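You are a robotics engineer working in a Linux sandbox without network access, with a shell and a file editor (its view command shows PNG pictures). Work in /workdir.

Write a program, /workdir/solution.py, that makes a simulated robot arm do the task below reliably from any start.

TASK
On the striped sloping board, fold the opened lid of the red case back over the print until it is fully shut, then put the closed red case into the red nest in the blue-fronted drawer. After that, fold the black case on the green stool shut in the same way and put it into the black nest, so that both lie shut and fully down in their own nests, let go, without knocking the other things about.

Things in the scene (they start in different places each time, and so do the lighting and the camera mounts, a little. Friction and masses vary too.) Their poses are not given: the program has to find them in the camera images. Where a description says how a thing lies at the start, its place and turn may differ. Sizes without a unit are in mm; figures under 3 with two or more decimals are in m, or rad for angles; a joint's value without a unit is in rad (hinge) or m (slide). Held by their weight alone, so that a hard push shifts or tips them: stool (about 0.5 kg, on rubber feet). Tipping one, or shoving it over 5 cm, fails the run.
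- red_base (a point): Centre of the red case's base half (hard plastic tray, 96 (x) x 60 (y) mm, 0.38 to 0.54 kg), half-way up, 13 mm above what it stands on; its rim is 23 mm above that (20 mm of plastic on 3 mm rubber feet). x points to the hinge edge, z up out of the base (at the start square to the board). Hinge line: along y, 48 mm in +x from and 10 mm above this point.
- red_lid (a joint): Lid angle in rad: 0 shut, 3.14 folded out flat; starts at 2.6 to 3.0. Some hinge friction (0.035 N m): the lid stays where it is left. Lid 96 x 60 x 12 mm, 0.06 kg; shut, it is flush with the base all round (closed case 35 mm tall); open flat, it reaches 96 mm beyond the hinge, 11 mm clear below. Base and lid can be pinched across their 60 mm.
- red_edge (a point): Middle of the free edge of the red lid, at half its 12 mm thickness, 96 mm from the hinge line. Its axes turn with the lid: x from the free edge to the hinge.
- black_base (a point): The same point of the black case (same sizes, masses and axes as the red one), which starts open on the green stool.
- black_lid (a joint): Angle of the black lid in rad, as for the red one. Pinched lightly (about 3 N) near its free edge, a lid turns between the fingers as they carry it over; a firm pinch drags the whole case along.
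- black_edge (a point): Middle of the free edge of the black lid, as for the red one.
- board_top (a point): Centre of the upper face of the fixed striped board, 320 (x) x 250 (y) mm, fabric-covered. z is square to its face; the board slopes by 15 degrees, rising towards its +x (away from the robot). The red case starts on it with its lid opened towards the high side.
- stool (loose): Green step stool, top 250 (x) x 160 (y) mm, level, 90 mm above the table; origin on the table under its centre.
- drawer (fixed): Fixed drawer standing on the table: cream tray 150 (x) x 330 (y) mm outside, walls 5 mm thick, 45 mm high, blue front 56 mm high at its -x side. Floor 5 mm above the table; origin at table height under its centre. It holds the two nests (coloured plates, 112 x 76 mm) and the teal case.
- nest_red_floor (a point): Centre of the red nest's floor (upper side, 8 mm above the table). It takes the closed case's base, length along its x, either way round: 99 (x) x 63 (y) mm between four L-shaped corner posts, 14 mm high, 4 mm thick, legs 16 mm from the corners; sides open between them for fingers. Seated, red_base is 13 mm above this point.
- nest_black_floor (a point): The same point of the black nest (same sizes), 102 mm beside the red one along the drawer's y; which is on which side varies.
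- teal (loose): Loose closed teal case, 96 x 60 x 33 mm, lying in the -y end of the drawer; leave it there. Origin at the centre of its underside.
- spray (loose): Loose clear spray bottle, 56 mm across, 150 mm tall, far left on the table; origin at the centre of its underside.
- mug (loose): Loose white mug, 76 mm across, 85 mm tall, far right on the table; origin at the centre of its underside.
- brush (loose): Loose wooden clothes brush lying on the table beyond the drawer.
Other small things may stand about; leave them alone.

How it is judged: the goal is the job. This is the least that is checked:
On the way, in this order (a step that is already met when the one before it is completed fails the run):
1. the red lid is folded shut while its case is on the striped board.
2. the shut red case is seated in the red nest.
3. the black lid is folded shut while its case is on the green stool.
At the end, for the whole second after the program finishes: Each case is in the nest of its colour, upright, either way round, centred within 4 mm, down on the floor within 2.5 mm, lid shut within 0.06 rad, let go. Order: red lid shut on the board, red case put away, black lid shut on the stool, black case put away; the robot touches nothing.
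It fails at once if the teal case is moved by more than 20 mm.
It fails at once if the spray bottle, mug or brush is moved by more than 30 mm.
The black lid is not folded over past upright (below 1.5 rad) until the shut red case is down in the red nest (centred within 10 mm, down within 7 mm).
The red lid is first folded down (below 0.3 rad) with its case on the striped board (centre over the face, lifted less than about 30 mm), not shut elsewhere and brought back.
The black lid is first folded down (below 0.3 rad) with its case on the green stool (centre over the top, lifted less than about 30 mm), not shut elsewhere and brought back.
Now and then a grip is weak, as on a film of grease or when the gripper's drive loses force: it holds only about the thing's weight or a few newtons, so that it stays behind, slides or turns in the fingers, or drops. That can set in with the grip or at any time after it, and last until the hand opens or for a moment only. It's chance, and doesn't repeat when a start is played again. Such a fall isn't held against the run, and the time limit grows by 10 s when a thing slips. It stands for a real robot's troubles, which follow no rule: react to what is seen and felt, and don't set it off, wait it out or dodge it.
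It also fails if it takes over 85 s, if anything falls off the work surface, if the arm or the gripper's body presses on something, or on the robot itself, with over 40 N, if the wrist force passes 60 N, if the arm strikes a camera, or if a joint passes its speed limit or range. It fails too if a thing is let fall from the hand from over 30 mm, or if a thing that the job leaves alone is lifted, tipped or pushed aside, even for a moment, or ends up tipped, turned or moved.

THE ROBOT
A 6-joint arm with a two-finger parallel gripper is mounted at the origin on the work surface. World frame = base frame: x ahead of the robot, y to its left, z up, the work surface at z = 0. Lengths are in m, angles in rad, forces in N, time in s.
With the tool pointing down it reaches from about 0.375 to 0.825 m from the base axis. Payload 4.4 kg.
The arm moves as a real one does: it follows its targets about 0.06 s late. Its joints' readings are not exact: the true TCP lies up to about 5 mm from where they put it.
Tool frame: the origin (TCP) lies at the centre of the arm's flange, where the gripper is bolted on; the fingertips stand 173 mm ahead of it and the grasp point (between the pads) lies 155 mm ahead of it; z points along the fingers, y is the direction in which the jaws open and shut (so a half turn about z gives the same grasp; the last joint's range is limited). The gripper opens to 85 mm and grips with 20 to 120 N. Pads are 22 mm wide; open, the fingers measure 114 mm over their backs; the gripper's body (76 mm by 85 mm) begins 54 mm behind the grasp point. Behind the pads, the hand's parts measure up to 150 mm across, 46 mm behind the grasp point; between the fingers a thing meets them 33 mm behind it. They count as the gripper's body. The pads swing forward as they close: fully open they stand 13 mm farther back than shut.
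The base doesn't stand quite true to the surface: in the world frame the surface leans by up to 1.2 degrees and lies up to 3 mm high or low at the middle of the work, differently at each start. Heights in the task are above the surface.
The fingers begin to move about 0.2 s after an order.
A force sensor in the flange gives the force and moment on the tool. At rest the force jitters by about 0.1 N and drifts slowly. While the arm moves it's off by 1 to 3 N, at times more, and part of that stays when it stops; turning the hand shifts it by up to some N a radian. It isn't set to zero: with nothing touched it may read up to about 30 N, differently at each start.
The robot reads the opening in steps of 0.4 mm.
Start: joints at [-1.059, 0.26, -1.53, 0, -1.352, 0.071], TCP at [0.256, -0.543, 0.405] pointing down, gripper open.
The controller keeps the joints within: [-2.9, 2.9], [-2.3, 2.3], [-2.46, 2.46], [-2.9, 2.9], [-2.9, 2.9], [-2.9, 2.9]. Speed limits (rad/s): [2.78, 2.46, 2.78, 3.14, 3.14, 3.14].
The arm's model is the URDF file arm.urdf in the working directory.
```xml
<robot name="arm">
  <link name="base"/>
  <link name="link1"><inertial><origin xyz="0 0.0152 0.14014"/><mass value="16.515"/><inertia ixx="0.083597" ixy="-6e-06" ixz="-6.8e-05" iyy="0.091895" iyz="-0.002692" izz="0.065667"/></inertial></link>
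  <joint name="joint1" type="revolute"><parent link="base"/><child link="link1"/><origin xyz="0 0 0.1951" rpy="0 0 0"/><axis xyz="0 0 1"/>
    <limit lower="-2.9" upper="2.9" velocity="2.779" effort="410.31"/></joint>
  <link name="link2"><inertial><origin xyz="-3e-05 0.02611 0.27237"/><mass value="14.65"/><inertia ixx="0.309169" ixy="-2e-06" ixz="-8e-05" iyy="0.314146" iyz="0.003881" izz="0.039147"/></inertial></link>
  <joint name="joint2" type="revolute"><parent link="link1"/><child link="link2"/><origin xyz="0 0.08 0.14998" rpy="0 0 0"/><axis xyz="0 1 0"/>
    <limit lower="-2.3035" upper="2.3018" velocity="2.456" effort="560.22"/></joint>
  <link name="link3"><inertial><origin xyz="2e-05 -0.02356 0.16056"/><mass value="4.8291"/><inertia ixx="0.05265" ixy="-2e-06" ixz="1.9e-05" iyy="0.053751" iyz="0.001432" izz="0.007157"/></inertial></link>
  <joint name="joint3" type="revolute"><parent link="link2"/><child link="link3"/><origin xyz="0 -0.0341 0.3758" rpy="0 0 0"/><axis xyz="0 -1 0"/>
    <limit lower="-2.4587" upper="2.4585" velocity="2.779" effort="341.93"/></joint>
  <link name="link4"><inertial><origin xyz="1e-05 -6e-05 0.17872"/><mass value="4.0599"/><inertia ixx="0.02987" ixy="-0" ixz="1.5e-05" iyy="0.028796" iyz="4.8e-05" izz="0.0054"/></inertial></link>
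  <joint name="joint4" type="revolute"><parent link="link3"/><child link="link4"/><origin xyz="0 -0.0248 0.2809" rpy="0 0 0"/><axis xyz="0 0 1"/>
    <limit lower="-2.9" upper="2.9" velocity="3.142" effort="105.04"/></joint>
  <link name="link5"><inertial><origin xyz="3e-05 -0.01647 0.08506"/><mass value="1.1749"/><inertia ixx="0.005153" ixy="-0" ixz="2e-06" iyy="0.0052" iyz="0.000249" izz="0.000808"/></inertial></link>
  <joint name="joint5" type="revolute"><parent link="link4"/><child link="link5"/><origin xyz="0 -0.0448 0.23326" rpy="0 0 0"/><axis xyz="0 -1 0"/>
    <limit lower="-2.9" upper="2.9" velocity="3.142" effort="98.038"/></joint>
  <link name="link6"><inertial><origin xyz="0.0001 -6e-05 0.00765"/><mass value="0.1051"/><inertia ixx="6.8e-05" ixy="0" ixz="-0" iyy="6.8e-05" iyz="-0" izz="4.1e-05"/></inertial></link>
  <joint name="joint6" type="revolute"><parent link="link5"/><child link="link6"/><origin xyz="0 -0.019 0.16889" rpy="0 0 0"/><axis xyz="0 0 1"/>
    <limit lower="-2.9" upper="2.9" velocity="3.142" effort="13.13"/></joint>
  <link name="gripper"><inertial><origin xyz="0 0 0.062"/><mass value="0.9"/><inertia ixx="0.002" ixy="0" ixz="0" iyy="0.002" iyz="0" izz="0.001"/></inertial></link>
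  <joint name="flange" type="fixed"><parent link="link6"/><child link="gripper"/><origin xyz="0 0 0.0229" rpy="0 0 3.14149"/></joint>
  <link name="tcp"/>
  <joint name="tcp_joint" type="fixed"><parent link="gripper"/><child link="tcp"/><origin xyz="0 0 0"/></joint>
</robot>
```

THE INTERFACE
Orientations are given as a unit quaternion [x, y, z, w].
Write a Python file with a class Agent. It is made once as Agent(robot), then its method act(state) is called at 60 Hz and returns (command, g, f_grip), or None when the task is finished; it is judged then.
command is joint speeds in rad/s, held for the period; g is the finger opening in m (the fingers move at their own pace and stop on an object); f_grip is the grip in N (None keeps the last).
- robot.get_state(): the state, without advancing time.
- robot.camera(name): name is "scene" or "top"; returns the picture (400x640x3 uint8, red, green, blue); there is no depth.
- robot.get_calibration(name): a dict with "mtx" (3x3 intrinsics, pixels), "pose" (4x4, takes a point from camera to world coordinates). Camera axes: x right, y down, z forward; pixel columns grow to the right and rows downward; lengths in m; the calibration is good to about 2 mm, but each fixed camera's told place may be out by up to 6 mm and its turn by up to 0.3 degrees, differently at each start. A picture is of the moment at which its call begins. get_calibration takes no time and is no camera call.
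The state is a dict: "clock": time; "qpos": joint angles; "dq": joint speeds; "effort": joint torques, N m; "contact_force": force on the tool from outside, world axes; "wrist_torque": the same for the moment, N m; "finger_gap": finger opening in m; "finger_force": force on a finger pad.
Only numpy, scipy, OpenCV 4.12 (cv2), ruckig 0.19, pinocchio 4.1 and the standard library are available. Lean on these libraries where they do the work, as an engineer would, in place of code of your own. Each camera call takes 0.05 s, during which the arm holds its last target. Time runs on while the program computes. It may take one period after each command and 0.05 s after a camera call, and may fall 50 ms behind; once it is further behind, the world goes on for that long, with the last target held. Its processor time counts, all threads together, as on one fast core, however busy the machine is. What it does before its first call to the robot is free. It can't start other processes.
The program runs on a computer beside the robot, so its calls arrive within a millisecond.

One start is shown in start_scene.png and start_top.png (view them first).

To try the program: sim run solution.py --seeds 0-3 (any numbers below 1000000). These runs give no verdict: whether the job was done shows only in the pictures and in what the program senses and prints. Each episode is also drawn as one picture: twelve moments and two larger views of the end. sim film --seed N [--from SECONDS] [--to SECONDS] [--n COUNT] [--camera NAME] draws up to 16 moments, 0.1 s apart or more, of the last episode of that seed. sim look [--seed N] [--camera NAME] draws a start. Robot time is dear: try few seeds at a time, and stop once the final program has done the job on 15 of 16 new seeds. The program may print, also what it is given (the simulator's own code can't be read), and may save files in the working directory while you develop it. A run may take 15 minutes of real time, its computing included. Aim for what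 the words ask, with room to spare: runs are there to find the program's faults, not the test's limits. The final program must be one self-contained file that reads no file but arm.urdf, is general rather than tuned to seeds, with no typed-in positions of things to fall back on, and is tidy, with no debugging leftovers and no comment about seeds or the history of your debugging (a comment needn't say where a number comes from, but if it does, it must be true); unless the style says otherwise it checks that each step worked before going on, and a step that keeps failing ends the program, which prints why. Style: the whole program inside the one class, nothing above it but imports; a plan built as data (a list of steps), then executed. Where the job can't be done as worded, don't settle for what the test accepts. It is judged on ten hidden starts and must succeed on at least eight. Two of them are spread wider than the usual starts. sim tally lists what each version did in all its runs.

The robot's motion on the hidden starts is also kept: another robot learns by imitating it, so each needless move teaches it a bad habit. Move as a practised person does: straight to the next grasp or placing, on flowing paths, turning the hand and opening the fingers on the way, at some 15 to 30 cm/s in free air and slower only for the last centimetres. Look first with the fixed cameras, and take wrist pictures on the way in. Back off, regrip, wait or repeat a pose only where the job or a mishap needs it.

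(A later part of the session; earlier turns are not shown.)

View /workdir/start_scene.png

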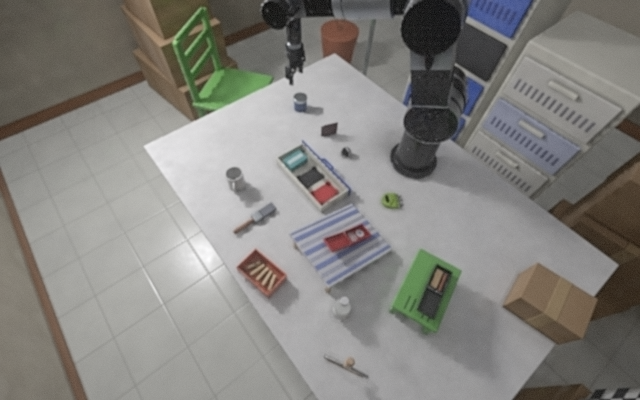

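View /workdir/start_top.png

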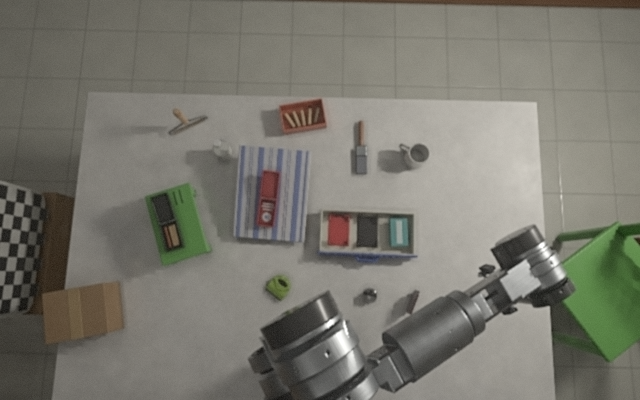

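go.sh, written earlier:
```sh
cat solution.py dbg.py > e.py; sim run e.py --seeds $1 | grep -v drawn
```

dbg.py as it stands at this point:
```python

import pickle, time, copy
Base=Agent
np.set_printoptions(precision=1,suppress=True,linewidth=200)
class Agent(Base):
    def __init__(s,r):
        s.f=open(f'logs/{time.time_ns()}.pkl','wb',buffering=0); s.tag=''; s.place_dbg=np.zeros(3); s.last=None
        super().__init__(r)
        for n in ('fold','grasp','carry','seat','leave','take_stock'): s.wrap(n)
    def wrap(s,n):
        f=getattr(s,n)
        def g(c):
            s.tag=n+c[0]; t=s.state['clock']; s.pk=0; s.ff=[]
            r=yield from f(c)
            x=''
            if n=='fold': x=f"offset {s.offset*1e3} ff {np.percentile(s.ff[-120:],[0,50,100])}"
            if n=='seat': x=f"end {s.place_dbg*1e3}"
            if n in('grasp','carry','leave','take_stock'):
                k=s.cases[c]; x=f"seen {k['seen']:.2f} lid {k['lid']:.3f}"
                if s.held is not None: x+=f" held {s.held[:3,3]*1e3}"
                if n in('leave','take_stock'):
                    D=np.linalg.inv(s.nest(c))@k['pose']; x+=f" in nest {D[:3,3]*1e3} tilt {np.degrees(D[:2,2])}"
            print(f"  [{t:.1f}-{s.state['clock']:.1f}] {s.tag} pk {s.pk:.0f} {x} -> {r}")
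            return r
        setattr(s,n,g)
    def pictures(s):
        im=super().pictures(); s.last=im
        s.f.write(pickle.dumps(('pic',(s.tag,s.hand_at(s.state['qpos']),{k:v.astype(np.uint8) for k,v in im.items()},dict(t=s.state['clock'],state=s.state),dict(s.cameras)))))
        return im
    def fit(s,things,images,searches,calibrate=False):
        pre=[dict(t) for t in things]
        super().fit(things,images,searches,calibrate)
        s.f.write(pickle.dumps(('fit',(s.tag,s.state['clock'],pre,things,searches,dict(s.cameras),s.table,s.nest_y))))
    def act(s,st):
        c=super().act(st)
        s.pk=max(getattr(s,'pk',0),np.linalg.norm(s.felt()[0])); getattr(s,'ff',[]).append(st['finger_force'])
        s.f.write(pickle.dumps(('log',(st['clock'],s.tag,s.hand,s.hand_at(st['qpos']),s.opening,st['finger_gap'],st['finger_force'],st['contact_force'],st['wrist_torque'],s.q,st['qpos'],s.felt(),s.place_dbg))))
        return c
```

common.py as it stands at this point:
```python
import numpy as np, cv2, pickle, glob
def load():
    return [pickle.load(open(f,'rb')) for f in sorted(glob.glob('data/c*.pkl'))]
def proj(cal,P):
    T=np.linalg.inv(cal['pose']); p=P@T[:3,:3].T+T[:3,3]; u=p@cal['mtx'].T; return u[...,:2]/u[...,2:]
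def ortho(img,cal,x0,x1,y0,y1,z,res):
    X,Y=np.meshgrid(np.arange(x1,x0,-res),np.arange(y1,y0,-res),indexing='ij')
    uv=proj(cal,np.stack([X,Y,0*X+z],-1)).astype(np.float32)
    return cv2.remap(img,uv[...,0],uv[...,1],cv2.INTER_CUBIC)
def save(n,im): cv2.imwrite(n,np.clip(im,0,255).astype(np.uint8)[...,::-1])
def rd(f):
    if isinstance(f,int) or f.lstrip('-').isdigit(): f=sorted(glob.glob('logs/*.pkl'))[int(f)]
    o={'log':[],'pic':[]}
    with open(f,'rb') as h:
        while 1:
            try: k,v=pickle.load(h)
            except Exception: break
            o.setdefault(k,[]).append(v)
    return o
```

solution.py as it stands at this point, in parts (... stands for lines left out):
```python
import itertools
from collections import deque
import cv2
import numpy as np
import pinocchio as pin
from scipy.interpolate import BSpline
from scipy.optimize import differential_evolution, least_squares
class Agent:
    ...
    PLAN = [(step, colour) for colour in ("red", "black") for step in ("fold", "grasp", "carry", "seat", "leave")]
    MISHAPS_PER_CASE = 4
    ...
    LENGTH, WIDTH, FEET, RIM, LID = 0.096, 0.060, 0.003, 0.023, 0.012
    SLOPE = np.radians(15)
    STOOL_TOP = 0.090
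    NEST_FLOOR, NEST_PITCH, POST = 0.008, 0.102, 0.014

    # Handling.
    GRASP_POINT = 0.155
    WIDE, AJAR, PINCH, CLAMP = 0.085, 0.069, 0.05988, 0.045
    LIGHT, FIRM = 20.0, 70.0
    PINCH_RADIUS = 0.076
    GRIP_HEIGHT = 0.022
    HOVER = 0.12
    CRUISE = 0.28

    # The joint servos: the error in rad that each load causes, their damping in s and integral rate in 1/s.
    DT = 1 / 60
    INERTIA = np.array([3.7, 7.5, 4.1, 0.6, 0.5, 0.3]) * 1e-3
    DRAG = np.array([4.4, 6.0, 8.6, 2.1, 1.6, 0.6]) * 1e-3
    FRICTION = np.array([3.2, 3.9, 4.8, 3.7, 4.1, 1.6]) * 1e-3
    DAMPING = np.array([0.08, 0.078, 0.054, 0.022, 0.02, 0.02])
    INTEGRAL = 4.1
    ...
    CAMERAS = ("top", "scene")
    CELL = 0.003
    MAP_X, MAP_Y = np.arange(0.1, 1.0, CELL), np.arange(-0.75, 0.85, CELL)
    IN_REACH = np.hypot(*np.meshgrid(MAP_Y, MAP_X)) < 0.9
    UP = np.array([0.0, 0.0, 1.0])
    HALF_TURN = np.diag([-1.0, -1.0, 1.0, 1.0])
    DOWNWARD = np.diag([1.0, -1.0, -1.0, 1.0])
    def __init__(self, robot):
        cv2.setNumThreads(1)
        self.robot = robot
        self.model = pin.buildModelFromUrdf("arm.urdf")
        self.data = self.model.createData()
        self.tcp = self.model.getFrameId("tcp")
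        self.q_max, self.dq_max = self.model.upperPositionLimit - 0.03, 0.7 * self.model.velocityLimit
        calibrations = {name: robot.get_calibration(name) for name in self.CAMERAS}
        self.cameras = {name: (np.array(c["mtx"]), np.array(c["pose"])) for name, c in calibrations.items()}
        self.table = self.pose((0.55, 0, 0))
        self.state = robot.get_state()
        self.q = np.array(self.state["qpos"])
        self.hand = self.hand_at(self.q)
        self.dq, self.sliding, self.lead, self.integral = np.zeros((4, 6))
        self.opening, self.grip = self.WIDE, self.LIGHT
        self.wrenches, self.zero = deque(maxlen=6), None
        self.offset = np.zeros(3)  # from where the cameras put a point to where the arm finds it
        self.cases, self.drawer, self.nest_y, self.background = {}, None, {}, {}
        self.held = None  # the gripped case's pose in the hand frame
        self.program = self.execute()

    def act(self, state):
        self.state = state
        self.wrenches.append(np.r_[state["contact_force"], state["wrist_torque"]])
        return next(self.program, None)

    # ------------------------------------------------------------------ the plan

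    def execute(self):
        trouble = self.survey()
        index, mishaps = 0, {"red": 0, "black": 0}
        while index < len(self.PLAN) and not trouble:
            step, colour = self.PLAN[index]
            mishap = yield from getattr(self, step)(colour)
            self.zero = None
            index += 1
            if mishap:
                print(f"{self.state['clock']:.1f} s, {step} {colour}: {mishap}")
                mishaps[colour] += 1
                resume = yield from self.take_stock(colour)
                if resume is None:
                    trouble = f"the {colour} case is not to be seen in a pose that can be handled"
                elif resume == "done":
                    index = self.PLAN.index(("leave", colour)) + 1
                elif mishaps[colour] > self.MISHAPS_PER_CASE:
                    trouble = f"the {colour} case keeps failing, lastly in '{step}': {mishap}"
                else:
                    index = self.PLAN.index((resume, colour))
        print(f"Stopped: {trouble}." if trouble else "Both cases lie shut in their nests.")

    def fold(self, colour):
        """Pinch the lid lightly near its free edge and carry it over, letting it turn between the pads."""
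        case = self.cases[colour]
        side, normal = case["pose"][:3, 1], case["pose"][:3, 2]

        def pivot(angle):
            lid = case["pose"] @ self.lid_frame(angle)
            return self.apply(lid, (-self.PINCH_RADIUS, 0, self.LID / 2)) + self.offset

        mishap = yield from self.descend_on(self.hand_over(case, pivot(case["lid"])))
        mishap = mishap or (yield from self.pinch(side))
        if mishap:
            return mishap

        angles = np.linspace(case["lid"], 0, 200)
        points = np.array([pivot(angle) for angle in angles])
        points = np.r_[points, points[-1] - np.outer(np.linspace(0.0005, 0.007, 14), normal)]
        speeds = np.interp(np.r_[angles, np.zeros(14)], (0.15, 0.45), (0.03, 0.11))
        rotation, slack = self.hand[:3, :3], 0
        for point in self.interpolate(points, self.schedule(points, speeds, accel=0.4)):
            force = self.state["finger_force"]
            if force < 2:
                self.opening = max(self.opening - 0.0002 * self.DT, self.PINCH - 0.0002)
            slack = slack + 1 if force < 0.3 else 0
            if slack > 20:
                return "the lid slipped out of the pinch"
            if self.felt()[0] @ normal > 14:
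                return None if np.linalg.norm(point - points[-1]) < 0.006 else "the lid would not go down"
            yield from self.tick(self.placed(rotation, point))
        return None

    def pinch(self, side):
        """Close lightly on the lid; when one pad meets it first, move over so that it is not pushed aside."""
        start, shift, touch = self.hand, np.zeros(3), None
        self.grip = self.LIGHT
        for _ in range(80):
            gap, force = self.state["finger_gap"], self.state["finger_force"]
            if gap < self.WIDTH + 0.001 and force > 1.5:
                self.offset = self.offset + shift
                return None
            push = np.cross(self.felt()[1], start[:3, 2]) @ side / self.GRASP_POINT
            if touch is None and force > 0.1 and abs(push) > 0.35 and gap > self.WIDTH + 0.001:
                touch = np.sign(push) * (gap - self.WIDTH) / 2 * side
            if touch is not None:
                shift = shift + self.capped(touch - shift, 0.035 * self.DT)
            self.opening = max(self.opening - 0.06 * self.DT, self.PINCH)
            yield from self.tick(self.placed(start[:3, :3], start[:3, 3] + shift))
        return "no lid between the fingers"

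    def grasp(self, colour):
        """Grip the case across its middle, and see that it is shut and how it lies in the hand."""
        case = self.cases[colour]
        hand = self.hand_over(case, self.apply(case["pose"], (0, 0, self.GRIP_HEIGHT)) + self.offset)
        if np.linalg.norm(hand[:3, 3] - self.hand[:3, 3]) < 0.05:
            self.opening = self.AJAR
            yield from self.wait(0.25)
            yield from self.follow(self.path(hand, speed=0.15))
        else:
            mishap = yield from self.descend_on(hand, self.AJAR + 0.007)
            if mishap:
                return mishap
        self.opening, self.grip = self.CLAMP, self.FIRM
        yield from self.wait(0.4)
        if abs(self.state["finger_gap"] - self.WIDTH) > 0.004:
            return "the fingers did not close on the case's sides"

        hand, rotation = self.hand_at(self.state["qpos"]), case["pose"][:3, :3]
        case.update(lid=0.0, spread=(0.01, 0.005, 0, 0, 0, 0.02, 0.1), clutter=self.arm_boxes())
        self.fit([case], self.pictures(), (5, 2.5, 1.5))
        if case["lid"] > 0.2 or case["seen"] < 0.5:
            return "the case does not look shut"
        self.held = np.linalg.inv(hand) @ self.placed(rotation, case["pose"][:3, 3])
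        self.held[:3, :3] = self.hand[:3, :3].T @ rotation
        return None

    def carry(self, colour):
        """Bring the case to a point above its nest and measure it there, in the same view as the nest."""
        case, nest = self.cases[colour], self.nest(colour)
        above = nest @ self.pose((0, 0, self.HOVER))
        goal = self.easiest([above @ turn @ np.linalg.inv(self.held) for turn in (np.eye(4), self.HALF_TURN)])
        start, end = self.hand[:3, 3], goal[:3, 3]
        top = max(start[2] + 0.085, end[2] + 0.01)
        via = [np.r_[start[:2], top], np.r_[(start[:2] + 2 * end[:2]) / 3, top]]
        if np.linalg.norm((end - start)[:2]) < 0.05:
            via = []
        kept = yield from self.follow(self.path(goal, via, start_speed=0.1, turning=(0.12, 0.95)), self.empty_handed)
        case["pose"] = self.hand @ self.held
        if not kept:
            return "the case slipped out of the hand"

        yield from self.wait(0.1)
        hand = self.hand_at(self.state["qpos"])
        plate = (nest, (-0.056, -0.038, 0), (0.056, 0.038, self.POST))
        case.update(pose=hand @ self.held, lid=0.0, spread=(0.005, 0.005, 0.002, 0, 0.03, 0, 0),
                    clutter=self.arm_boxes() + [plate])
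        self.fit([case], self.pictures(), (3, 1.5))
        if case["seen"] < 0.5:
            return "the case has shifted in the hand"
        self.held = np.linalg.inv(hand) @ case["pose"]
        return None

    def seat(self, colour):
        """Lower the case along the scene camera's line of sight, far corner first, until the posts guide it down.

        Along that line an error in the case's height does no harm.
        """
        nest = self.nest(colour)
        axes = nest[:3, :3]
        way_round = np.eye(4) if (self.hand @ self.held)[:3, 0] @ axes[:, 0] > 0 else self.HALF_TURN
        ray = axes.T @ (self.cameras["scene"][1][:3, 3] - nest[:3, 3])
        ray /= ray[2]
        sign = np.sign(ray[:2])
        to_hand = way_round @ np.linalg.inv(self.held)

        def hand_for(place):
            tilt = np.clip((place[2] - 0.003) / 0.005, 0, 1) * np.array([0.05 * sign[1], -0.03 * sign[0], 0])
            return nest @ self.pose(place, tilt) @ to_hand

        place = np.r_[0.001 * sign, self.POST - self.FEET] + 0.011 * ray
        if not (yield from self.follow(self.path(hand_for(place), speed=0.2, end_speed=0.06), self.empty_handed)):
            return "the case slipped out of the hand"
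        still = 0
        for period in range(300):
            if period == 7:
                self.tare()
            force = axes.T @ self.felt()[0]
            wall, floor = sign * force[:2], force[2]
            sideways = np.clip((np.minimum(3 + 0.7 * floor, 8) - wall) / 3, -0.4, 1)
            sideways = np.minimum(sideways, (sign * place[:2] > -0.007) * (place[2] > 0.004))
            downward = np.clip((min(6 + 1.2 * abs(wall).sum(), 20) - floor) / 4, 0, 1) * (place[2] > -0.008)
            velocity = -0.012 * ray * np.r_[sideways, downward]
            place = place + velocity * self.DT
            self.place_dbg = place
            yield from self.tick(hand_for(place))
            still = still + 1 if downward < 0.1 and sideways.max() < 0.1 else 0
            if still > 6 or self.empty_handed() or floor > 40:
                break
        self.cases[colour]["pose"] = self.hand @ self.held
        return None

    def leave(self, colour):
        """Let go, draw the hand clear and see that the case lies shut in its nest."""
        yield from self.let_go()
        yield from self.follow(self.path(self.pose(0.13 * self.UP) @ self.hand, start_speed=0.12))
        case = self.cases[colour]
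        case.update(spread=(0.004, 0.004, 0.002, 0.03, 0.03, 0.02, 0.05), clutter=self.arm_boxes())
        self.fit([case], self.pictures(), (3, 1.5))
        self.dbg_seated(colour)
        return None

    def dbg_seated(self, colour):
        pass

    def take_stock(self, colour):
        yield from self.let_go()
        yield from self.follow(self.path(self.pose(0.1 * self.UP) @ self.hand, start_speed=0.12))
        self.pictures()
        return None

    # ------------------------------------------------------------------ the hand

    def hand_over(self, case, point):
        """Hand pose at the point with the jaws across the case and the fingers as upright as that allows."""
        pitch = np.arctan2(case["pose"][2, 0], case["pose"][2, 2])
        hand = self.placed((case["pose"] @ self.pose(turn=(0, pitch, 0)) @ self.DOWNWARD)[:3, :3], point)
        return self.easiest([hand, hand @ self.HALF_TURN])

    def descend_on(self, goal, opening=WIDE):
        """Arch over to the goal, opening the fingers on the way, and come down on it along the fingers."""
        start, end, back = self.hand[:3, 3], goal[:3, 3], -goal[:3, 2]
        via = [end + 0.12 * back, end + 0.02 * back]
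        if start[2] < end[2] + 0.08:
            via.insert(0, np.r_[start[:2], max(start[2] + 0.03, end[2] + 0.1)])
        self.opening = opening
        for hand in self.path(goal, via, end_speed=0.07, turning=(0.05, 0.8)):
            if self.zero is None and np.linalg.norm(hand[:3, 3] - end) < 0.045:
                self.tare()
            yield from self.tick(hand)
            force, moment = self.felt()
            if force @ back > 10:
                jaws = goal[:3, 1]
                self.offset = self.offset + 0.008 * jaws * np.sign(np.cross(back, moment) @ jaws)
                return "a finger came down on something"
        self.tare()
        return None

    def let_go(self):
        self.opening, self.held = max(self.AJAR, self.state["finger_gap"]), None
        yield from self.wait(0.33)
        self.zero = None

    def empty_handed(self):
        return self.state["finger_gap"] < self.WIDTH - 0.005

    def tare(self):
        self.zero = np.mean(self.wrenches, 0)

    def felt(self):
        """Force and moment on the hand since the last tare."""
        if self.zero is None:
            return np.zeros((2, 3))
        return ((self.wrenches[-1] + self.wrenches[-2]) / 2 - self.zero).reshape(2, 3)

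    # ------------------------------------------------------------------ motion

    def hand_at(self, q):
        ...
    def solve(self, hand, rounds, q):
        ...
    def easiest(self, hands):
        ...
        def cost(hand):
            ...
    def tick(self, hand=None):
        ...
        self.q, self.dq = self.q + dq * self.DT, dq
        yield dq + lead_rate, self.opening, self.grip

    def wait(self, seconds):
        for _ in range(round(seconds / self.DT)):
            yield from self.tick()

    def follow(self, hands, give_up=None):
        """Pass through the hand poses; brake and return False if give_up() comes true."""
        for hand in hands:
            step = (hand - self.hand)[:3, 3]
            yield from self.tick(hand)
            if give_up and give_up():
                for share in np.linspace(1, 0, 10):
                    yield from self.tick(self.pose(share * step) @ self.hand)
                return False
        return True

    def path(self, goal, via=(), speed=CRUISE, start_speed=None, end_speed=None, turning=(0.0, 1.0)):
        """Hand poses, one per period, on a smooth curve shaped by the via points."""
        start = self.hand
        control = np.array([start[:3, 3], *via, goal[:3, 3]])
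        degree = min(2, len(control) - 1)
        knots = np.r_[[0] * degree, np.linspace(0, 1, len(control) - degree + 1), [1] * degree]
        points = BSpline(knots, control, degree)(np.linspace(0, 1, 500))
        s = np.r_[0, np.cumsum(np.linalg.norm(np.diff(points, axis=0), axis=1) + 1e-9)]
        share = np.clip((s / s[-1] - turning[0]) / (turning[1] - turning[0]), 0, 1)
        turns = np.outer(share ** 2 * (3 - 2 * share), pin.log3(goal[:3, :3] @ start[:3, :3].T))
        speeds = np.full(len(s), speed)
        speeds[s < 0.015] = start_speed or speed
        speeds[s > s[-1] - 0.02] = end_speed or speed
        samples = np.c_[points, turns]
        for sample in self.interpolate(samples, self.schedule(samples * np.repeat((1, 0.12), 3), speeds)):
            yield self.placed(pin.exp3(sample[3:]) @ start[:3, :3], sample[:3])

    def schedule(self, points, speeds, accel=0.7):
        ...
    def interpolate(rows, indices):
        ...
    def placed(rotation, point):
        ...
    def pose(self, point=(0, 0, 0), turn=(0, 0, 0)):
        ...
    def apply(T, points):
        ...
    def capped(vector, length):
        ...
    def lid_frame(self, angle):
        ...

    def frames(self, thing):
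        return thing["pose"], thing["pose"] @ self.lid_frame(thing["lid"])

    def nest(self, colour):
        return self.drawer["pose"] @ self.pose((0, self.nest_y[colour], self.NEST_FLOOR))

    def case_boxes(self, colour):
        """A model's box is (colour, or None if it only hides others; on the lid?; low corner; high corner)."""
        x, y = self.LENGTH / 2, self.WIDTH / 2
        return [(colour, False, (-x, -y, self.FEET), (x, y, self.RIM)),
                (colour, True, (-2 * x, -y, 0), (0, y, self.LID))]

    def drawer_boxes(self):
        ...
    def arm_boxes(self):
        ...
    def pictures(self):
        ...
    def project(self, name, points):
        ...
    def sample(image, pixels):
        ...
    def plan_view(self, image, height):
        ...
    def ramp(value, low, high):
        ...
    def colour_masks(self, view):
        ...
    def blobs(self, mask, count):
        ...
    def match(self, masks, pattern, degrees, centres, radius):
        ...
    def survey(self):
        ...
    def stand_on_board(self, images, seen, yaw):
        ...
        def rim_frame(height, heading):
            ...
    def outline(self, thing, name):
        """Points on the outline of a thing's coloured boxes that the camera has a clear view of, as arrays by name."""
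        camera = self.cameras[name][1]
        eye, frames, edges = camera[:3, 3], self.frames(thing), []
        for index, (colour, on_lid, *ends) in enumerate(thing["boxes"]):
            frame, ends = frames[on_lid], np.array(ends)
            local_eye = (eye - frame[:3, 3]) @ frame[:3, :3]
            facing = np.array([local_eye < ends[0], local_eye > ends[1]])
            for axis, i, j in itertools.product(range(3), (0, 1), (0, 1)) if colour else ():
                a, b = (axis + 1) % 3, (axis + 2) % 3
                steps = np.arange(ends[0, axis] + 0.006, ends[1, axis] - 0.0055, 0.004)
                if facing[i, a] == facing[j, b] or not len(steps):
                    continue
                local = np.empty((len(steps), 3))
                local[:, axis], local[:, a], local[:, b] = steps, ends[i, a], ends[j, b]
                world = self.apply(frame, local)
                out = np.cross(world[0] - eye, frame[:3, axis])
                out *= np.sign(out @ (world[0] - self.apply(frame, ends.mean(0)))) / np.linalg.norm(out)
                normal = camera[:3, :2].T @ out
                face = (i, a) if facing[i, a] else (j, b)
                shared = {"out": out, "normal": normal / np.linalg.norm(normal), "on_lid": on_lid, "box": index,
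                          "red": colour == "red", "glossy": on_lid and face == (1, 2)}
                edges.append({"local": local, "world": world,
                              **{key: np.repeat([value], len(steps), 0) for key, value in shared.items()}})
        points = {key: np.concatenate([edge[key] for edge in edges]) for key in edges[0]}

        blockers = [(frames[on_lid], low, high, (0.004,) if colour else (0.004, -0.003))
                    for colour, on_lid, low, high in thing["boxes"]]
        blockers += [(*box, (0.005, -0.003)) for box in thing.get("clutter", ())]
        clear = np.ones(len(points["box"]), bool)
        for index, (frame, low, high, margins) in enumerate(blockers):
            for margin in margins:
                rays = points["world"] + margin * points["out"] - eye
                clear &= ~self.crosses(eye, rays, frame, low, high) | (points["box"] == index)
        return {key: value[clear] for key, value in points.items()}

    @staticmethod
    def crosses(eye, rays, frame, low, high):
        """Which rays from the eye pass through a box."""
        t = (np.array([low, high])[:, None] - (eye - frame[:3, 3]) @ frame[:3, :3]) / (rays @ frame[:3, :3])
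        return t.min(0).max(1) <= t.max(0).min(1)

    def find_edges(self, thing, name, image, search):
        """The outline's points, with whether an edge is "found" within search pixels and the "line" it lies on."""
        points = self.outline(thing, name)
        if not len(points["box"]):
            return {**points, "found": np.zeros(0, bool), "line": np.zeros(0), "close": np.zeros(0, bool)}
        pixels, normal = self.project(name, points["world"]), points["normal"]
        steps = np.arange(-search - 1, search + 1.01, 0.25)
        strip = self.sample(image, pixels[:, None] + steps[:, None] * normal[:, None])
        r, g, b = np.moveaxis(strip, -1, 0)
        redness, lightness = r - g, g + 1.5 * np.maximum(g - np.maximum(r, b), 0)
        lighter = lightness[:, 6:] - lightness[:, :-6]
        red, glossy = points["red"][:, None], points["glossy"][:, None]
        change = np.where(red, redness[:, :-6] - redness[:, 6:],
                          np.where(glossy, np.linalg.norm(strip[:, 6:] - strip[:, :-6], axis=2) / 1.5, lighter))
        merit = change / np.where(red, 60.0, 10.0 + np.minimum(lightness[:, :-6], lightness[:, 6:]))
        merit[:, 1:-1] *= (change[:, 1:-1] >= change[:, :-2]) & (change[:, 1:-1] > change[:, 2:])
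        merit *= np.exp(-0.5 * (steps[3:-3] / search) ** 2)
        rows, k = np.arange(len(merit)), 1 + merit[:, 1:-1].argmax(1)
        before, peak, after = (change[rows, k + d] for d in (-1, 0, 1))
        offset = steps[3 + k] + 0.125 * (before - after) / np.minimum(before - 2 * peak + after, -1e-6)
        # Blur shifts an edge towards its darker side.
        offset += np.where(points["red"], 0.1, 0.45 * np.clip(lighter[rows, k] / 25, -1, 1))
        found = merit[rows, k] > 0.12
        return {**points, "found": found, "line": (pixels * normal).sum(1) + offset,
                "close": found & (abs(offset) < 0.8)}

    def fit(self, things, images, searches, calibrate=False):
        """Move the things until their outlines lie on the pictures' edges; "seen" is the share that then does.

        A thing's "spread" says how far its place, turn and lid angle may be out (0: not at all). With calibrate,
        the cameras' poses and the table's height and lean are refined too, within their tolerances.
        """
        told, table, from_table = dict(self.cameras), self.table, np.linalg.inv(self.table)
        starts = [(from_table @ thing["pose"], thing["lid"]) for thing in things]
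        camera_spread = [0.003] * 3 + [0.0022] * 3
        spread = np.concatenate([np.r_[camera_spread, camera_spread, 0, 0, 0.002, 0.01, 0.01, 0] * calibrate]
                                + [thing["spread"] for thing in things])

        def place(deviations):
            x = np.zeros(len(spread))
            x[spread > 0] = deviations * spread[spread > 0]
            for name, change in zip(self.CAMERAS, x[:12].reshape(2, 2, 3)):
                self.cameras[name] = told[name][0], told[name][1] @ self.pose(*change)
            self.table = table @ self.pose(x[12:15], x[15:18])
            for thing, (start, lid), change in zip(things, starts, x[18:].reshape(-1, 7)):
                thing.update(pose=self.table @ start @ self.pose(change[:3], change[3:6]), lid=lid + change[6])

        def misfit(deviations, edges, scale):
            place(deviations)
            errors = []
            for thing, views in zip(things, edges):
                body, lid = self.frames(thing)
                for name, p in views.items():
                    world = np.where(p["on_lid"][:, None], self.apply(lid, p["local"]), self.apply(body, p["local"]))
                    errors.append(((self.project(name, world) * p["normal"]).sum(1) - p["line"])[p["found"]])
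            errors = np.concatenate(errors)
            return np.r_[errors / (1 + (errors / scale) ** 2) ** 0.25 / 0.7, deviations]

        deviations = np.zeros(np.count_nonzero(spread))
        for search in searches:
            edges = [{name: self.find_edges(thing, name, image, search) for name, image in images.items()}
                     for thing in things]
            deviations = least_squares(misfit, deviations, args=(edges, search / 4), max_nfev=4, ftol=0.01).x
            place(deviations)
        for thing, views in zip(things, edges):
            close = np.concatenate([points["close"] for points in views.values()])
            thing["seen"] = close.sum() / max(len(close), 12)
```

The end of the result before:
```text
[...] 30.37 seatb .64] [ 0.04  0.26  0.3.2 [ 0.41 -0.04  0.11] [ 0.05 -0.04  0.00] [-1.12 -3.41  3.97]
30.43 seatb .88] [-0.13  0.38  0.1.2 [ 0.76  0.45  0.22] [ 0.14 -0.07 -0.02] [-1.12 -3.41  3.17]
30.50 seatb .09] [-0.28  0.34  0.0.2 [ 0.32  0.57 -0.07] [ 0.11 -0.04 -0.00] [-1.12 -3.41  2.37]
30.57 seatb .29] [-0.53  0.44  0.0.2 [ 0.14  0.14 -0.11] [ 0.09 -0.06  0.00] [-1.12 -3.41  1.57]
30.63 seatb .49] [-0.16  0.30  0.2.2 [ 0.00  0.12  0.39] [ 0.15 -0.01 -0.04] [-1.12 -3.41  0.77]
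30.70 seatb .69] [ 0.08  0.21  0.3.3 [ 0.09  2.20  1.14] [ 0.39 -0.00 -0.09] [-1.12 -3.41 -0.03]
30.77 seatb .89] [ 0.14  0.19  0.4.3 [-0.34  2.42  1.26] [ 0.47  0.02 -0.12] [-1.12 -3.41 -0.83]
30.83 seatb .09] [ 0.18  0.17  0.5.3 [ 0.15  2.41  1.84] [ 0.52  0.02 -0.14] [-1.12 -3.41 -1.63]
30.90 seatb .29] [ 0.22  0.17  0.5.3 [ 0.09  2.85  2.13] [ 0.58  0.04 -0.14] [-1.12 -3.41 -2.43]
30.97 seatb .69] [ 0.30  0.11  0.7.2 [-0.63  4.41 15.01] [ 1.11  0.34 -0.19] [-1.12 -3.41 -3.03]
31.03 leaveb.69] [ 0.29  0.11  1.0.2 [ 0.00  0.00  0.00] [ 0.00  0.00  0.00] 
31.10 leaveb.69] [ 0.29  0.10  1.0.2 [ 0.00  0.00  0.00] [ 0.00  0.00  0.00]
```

```bash
cd /workdir; cat > ed.py <<'E'
def sub(s,a,b,new):
    i=s.index(a); j=s.index(b,i+1); return s[:i]+new+s[j:]
def rep(s,a,b):
    assert a in s,a
    return s.replace(a,b)
E
python3 - <<'E'
from ed import *
s=open('solution.py').read()
s=sub(s,"    PLAN = [","    MISHAPS",'''    PLAN = [("reach", "red"), ("pinch", "red"), ("fold", "red"),
            ("grasp", "red"), ("carry", "red"), ("seat", "red"),
            ("reach", "black"), ("check", "red"), ("pinch", "black"), ("fold", "black"),
            ("grasp", "black"), ("carry", "black"), ("seat", "black"),
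            ("withdraw", "black"), ("check", "black")]
''')
s=rep(s,"0.069, 0.05988","0.069, 0.05994")
s=rep(s,"    PINCH_RADIUS = 0.076\n","    PINCH_RADII = (0.071, 0.079)  # from the hinge, at the end and at the start of a fold\n    SWING = 0.7\n")
s=rep(s,"    HOVER = 0.12\n","")
s=sub(s,"    def execute","    # ------------------------------------------------------------------ the hand",'''    def execute(self):
        trouble = self.survey()
        index, mishaps = 0, {"red": 0, "black": 0}
        while index < len(self.PLAN) and not trouble:
            step, colour = self.PLAN[index]
            mishap = yield from getattr(self, step)(colour)
            index += 1
            if not mishap:
                continue
            print(f"{self.state['clock']:.1f} s, {step} {colour}: {mishap}")
            mishaps[colour] += 1
            yield from self.take_stock(colour)
            case = self.cases[colour]
            if self.seated(colour):
                index = len(self.PLAN) if colour == "black" else self.PLAN.index(("reach", "black"))
            elif mishaps[colour] > self.MISHAPS_PER_CASE:
                trouble = f"the {colour} case keeps failing, lastly in '{step}': {mishap}"
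            elif case["seen"] < 0.35 or case["pose"][2, 2] < 0.7:
                trouble = f"the {colour} case is not to be seen lying upright"
            else:
                index = self.PLAN.index(("reach" if case["lid"] > self.AJAR_LID else "grasp", colour))
        print(f"Stopped: {trouble}." if trouble else "Both cases lie shut in their nests.")

    def reach(self, colour):
        """Bring the open fingers astride the lid, near its free edge."""
        case = self.cases[colour]
        jaws = self.jaws_across(case)
        swing = self.SWING if case["pose"][2, 0] > 0.1 and case["lid"] > 1.9 else 0.0

        def elbow_strain(lean):
            course = self.fold_course(case, jaws, lean, swing, np.array([case["lid"], 1.75]))
            return max(abs(self.solve(self.hand_on(jaws, row), 20, self.q)[2] + 1.5) for row in course)

        lean = min(swing * np.array([0.25, 0.5, 0.75]), key=elbow_strain) if swing else 0.0
        self.stroke = jaws, lean, swing
        start = self.fold_course(case, *self.stroke, np.array([case["lid"]]))[0]
        return (yield from self.descend_on(self.hand_on(jaws, start), self.WIDE))

    def pinch(self, colour):
        """Close lightly on the lid; when one pad meets it first, move over so that it is not pushed aside."""
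        start, side = self.hand, self.cases[colour]["pose"][:3, 1]
        shift, touch = np.zeros(3), None
        self.grip = self.LIGHT
        for period in range(80):
            if period == 8:
                self.tare()
            gap, force = self.state["finger_gap"], self.state["finger_force"]
            if gap < self.WIDTH + 0.001 and force > 1.2:
                self.offset = self.offset + shift
                return None
            push = np.cross(self.felt()[1], start[:3, 2]) @ side / self.GRASP_POINT
            if touch is None and force > 0.1 and abs(push) > 0.25 and gap > self.WIDTH + 0.001:
                touch = np.sign(push) * (gap - self.WIDTH) / 2 * side
            if touch is not None:
                shift = shift + self.capped(touch - shift, 0.035 * self.DT)
            self.opening = max(self.opening - 0.06 * self.DT, self.PINCH)
            yield from self.tick(self.pose(shift) @ start)
        return "no lid between the fingers"

    def fold(self, colour):
        """Carry the lid over, letting it turn between the pads, and slide the pads on down until it must be shut.

        The fingers act as a stiff spring, so a pinch far lighter than the least grip is set by their opening.
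        """
        case, jaws = self.cases[colour], self.stroke[0]
        normal = case["pose"][:3, 2]
        angles = np.linspace(case["lid"], -0.1, 240)
        course = self.fold_course(case, *self.stroke, angles)
        speeds = np.interp(angles, (0.2, 0.5), (0.03, 0.12))
        indices = self.schedule(course * (1, 1, 1, 0.08, 0.08, 0.08), speeds, accel=0.5)
        slack = 0
        for row, angle in zip(self.interpolate(course, indices), np.interp(indices, range(240), angles)):
            force = self.state["finger_force"]
            if force < 1.5:
                self.opening = max(self.opening - 0.0002 * self.DT, self.PINCH - 0.0002)
            slack = slack + 1 if force < 0.3 else 0
            if slack > 20:
                return "the lid slipped out of the pinch"
            if self.felt()[0] @ normal > (12 if angle < 0.3 else 7.5):
                if angle > 0.02:
                    yield from self.brake()
                    return "the lid would not go down"
                break
            yield from self.tick(self.hand_on(jaws, row))
        case["lid"] = 0.0
        return None

    def fold_course(self, case, jaws, lean, swing, angles):
        """Rows of the hand's (place, turn from upright) that take the lid through the given angles.

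        A case on a slope slides more easily than its lid turns in the pinch, most of all just before the lid is
        upright. There the hand turns with the lid, by swing; after that it bears down towards the hinge.
        """
        radius = np.interp(angles, (1.0, 1.9), self.PINCH_RADII)
        cos, sin = np.cos(angles), np.sin(angles)
        local = np.c_[self.LENGTH / 2 - radius * cos + self.LID / 2 * sin, 0 * angles,
                      self.RIM + radius * sin + self.LID / 2 * cos]
        near = np.add.outer(angles, np.linspace(-0.1, 0.1, 41))
        leans = np.interp(near, (0.5, 1.7, 2.4), (0, lean - swing, lean)).mean(1)
        return np.c_[self.apply(case["pose"], local) + self.offset, np.outer(leans, case["pose"][:3, 1])]

    def grasp(self, colour):
        """Grip the case across its middle, and see that it is shut and how it lies in the hand."""
        case = self.cases[colour]
        hand = self.placed(self.jaws_across(case), self.apply(case["pose"], (0, 0, self.GRIP_HEIGHT)) + self.offset)
        if np.linalg.norm(hand[:3, 3] - self.hand[:3, 3]) < 0.05:
            self.opening = self.AJAR
            yield from self.wait(0.22)
            self.zero = None
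            poses = list(self.path(hand, speed=0.15))
            yield from self.follow(poses[:-10])
            self.opening, self.grip = self.CLAMP, self.FIRM
            yield from self.follow(poses[-10:])
            yield from self.wait(0.23)
        else:
            mishap = yield from self.descend_on(hand, self.AJAR + 0.007)
            if mishap:
                return mishap
            self.opening, self.grip = self.CLAMP, self.FIRM
            yield from self.wait(0.45)
        if abs(self.state["finger_gap"] - self.WIDTH) > 0.004:
            return "the fingers did not close on the case's sides"

        hand, rotation = self.hand_at(self.state["qpos"]), case["pose"][:3, :3]
        self.measure(colour, self.pictures(), (0.01, 0.005, 0, 0, 0, 0.02, 0.1), (5, 2.5, 1.5), lid=0.0)
        if case["lid"] > 0.2 or case["seen"] < 0.5:
            return "the case does not look shut"
        self.held = self.placed(self.hand[:3, :3].T @ rotation, (np.linalg.inv(hand) @ case["pose"])[:3, 3])
        return None

    def carry(self, colour):
        """Bring the case above its nest, to where the scene camera sees the two apart, and measure it there."""
        case, nest, ray = self.cases[colour], self.nest(colour), self.line_of_sight(colour)
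        height = np.clip(0.074 / ray[1], 0.11, 0.14)
        above = nest @ self.pose((0, min(height * ray[1] - 0.074, 0), height))
        goal = self.easiest([above @ turn @ np.linalg.inv(self.held) for turn in (np.eye(4), self.HALF_TURN)])
        start, end = self.hand[:3, 3], goal[:3, 3]
        top = max(start[2] + 0.085, end[2] + 0.01)
        via = [np.r_[start[:2], top], np.r_[(start[:2] + 2 * end[:2]) / 3, top]]
        if np.linalg.norm((end - start)[:2]) < 0.05:
            via = [np.r_[start[:2], (start[2] + end[2]) / 2]]
        self.zero = None
        kept = yield from self.follow(self.path(goal, via, start_speed=0.1, turning=(0.15, 0.95)), self.empty_handed)
        case["pose"] = self.hand @ self.held
        if not kept:
            return "the case slipped out of the hand"

        yield from self.wait(0.08)
        hand = self.hand_at(self.state["qpos"])
        self.measure(colour, self.pictures(), (0.005, 0.004, 0.002, 0, 0.03, 0, 0), (3, 1.5),
                     pose=hand @ self.held, lid=0.0)
        if case["seen"] < 0.5:
            return "the case has shifted in the hand"
        self.held = np.linalg.inv(hand) @ case["pose"]
        return None

    def seat(self, colour):
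        """Lower the case, far corner first, towards the nest's far corner, let the posts guide it down and let go.

        It comes in along the scene camera's line of sight, so that an error in its height does no harm.
        """
        nest, ray = self.nest(colour), self.line_of_sight(colour)
        axes, sign = nest[:3, :3], np.sign(ray[:2])
        way_round = np.eye(4) if (self.hand @ self.held)[:3, 0] @ axes[:, 0] > 0 else self.HALF_TURN
        to_hand = way_round @ np.linalg.inv(self.held)
        deep = 0.004  # below this height the case is between the posts

        def hand_for(place):
            tilt = np.clip((place[2] - 0.003) / 0.005, 0, 1) * np.array([0.05 * sign[1], -0.03 * sign[0], 0])
            return nest @ self.pose(place, tilt) @ to_hand

        place = np.r_[0.001 * sign, self.POST - self.FEET] + 0.01 * ray
        if not (yield from self.follow(self.path(hand_for(place), speed=0.22, end_speed=0.07), self.empty_handed)):
            return "the case slipped out of the hand"
        since_wall, since_floor, down = np.full(2, np.inf), np.inf, False
        for period in range(300):
            if period == 7:
                self.tare()
            force = axes.T @ self.felt()[0]
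            sideways, bearing = sign * force[:2], force[2] - 0.6 * abs(force[:2]).sum()
            since_wall = np.where(sideways - 0.7 * max(force[2], 0) > 2, 0, since_wall + self.DT)
            since_floor = 0 if bearing > 3 else since_floor + self.DT
            at_wall, spent = since_wall < 0.6, sign * place[:2] < -0.008
            down = since_floor == 0 and (place[2] < deep or (at_wall.all() and place[2] < 2 * deep))
            if down or (since_floor == 0 and (at_wall | spent).all() and spent.any()) or place[2] < -0.009:
                break
            inward = np.maximum(abs(ray[:2]), 0.6 * (since_floor < 0.3)) * (place[2] > deep) * ~spent
            inward = np.where(at_wall, -0.3 * (sideways > 1.5), inward) + 0.3 * (sideways < -3)
            lower = np.clip((3 - bearing) / 3, -0.4, 1 if since_floor > 0.2 else 0.3)
            place = place - 0.012 * self.DT * np.r_[sign * inward, lower]
            self.place_dbg = place
            yield from self.tick(hand_for(place))
        self.cases[colour]["pose"] = self.hand @ self.held
        yield from self.let_go()
        return None if down else "the case was not felt to reach the nest's floor"

    def withdraw(self, _colour):
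        yield from self.follow(self.path(self.pose(0.13 * self.UP) @ self.hand, start_speed=0.12))

    def check(self, colour):
        """See that the case lies shut in its nest."""
        yield from self.tick()
        nest = self.nest(colour)
        way_round = np.eye(4) if self.cases[colour]["pose"][:3, 0] @ nest[:3, 0] > 0 else self.HALF_TURN
        self.measure(colour, self.pictures(), (0.004, 0.004, 0.002, 0, 0, 0.01, 0.05), (3, 1.5),
                     pose=nest @ way_round, lid=0.0)
        return None if self.seated(colour) else "the case does not look seated"

    def seated(self, colour):
        case = self.cases[colour]
        lie = np.linalg.inv(self.nest(colour)) @ case["pose"]
        return (case["seen"] > 0.55 and case["lid"] < self.AJAR_LID and abs(lie[:2, 3]).max() < 0.004
                and lie[2, 3] < 0.004 and lie[2, 2] > np.cos(0.07) and abs(lie[1, 0]) < 0.06)

    def take_stock(self, colour):
        yield from self.let_go()
        yield from self.follow(self.path(self.pose(0.1 * self.UP) @ self.hand, start_speed=0.12))
        yield from self.follow(self.path(self.pose(turn=(0,0,-0.6)) @ self.pose((0,0,0.25-self.hand[2,3])) @ self.hand))
        self.pictures()
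        self.cases[colour]["seen"] = 0

''')
s=sub(s,"    def hand_over","    def let_go",'''    def jaws_across(self, case):
        """The hand's rotation with the jaws across the case and the fingers as upright as that allows."""
        pitch = np.arctan2(case["pose"][2, 0], case["pose"][2, 2])
        hand = case["pose"] @ self.pose((0, 0, self.RIM), (0, pitch, 0)) @ self.DOWNWARD
        return self.easiest([hand, hand @ self.HALF_TURN])[:3, :3]

    def hand_on(self, rotation, row):
        """The hand pose for a row of (place, turn from the given rotation)."""
        return self.placed(pin.exp3(row[3:]) @ rotation, row[:3])

    def descend_on(self, goal, opening):
        """Arch over to the goal, opening the fingers on the way, and come down on it with the jaws on either side."""
        start, end, jaws = self.hand[:3, 3], goal[:3, 3], goal[:3, 1]
        up = self.UP - jaws * jaws[2]
        via = [end + 0.12 * up, end + 0.02 * up]
        if start[2] < end[2] + 0.08:
            via = [start + 0.01 * self.UP, np.r_[start[:2], max(start[2] + 0.03, end[2] + 0.1)], *via]
        self.zero = None
        for hand in self.path(goal, via, end_speed=0.06, turning=(0.1, 0.85)):
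            if np.linalg.norm(hand[:3, 3] - start) > 0.04:
                self.opening = opening
            if self.zero is None and np.linalg.norm(hand[:3, 3] - end) < 0.04:
                self.tare()
            yield from self.tick(hand)
            force, moment = self.felt()
            if force @ up > 8:
                self.offset = self.offset + 0.008 * jaws * np.sign(np.cross(up, moment) @ jaws)
                yield from self.brake()
                return "a finger came down on something"
        return None

''')
s=sub(s,"    def follow","    def path",'''    def follow(self, hands, give_up=None):
        """Pass through the hand poses; slow to a stop and return False if give_up() comes true."""
        for hand in hands:
            step = (hand - self.hand)[:3, 3]
            yield from self.tick(hand)
            if give_up and give_up():
                for share in np.linspace(1, 0, 10):
                    yield from self.tick(self.pose(share * step) @ self.hand)
                return False
        return True

    def brake(self):
        """After an unforeseen contact, take the target back to just above where the hand has got to."""
        start, goal = self.hand, self.hand_at(self.state["qpos"])[:3, 3] + 0.003 * self.UP
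        for share in np.linspace(0.2, 1, 5):
            yield from self.tick(self.pose(share * (goal - start[:3, 3])) @ start)

''')
s=rep(s,"yield self.placed(pin.exp3(sample[3:]) @ start[:3, :3], sample[:3])","yield self.hand_on(start[:3, :3], sample)")
s=rep(s,"    CRUISE = 0.28\n","    CRUISE = 0.28\n    AJAR_LID = 0.1\n")
s=rep(s,"        self.held = None  #","        self.stroke = None  # the hand's rotation, lean and swing for the coming fold\n        self.held = None  #")
s=rep(s,"    def case_boxes",'''    def line_of_sight(self, colour):
        """From a nest towards the scene camera, in the nest's frame, per unit of height."""
        eye = self.apply(np.linalg.inv(self.nest(colour)), self.cameras["scene"][1][:3, 3])
        return eye / eye[2]

    def case_boxes''')
s=sub(s,"        blockers = [(frames","    def find_edges",'''        outside, inside = (points["world"] + margin * points["out"] - eye for margin in (0.004, -0.003))
        clear = np.ones(len(outside), bool)
        for index, (colour, on_lid, *ends) in enumerate(thing["boxes"]):
            for rays in (outside,) if colour else (outside, inside):
                clear &= (self.entry(eye, rays, frames[on_lid], *ends) == np.inf) | (points["box"] == index)
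        for box in thing.get("covers", ()):
            clear &= (self.entry(eye, outside, *box) > 1) & (self.entry(eye, inside, *box) > 1)
        for box in thing.get("backdrops", ()):
            clear &= self.entry(eye, outside, *box) == np.inf
        return {key: value[clear] for key, value in points.items()}

    @staticmethod
    def entry(eye, rays, frame, low, high):
        """At what multiple of its length each ray from the eye enters a box; infinite if it misses."""
        t = (np.array([low, high])[:, None] - (eye - frame[:3, 3]) @ frame[:3, :3]) / (rays @ frame[:3, :3])
        enters, leaves = t.min(0).max(1), t.max(0).min(1)
        return np.where(enters <= leaves, enters, np.inf)

''')
s=rep(s,"    def fit(self",'''    def measure(self, colour, images, spread, searches, **guess):
        """Refine a case's pose, leaving out edges that are hidden or that lie against its like-coloured nest."""
        drawer, y = self.drawer["pose"], self.nest_y[colour]
        fixtures = [(tint, drawer, low, high) for tint, _, low, high in self.drawer["boxes"]]
        walls = [box[1:] for box in fixtures[:3]]
        nest = [box[1:] for box in fixtures[3:] if abs((box[2][1] + box[3][1]) / 2 - y) < 0.04]
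        self.cases[colour].update(guess, spread=spread, covers=self.arm_boxes() + walls, backdrops=nest)
        self.fit([self.cases[colour]], images, searches)

    def fit(self''')
s=rep(s,"self.AJAR_LID","self.LOOKS_SHUT"); s=rep(s,"AJAR_LID","LOOKS_SHUT")
open('solution.py','w').write(s)
s=open('dbg.py').read()
s=rep(s,"('fold','grasp','carry','seat','leave','take_stock')","('reach','pinch','fold','grasp','carry','seat','check','take_stock')")
s=s.replace("'leave'","'check'")
s=rep(s,"s.f=open(f'logs/{time.time_ns()}.pkl','wb',buffering=0);","fn=f'logs/{time.time_ns()}.pkl'; print(fn); s.f=open(fn,'wb',buffering=0);")
s=rep(s,'''if n=='fold': x=f"offset''','''if n=='fold': x=f"lean {s.stroke[1]:.2f} offset''')
s=rep(s,"            print(f\"  [","            if r or n not in('reach','pinch'): print(f\"  [")
open('dbg.py','w').write(s)
E
sed -i "s/    f=sorted(glob.glob('logs\/\*.pkl'))\[int(f)\]/    f=find(f)/" ov.py
cat >> common.py <<'E'
def find(f):
    f=str(f)
    return sorted(glob.glob('logs/*.pkl'))[int(f)] if f.startswith('-') else glob.glob(f'logs/*{f}.pkl')[0]
_rd=rd
def rd(f): return _rd(find(f))
E
sh go.sh 1-4
```

```text
seed 1: ran (10.94 s, 0.39 s of it while the program computed)
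  peaks (forces smoothed over 0.04 s; joint_speed as a share of its limit): {'wrist_N': 7.82, 'joint_speed': 0.52}
  printed:
    logs/1799221425056766307.pkl
      [5.2-6.7] foldr pk 12 lean 0.52 offset [ 0.8 -8.7 -0.1] ff [1.6 2.6 5.2] -> the lid would not go down
    6.7 s, fold red: the lid would not go down
      [6.7-9.5] take_stockr pk 5 seen 0.00 lid 2.822 in nest [-190.2  317.7   55.7] tilt [-14.5  -3. ] -> None
    Stopped: the red case is not to be seen lying upright.
seed 2: ran (10.42 s, 0.51 s of it while the program computed)
  peaks (forces smoothed over 0.04 s; joint_speed as a share of its limit): {'wrist_N': 8.48, 'joint_speed': 0.52}
  printed:
    logs/1799221425056655545.pkl
      [4.7-6.2] foldr pk 11 lean 0.52 offset [-1.5 -5.  -0.3] ff [1.5 2.5 6.2] -> the lid would not go down
    6.2 s, fold red: the lid would not go down
      [6.2-9.0] take_stockr pk 4 seen 0.00 lid 2.738 in nest [-110.3  266.2   57.8] tilt [-14.8   0.7] -> None
    Stopped: the red case is not to be seen lying upright.
seed 3: ran (10.92 s, 0.45 s of it while the program computed)
  peaks (forces smoothed over 0.04 s; joint_speed as a share of its limit): {'wrist_N': 21.45, 'joint_speed': 0.5}
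  printed:
    logs/1799221425094632947.pkl
      [5.1-6.7] foldr pk 23 lean 0.52 offset [0. 0. 0.] ff [ 2.5  4.  13. ] -> the lid would not go down
    6.7 s, fold red: the lid would not go down
      [6.7-9.5] take_stockr pk 26 seen 0.00 lid 2.878 in nest [-46.2 311.1  51.1] tilt [-14.8  -0.8] -> None
    Stopped: the red case is not to be seen lying upright.
seed 4: ran (11.08 s, 0.4 s of it while the program computed)
  peaks (forces smoothed over 0.04 s; joint_speed as a share of its limit): {'wrist_N': 8.51, 'joint_speed': 0.56}
  printed:
    logs/1799221425057175129.pkl
      [5.2-6.7] foldr pk 11 lean 0.35 offset [-0.3 -1.1 -0. ] ff [2.  3.1 6.3] -> the lid would not go down
    6.7 s, fold red: the lid would not go down
      [6.7-9.7] take_stockr pk 5 seen 0.00 lid 2.713 in nest [ 42.7 432.9  56.1] tilt [-14.7   2.3] -> None
    Stopped: the red case is not to be seen lying upright.
4 run
```

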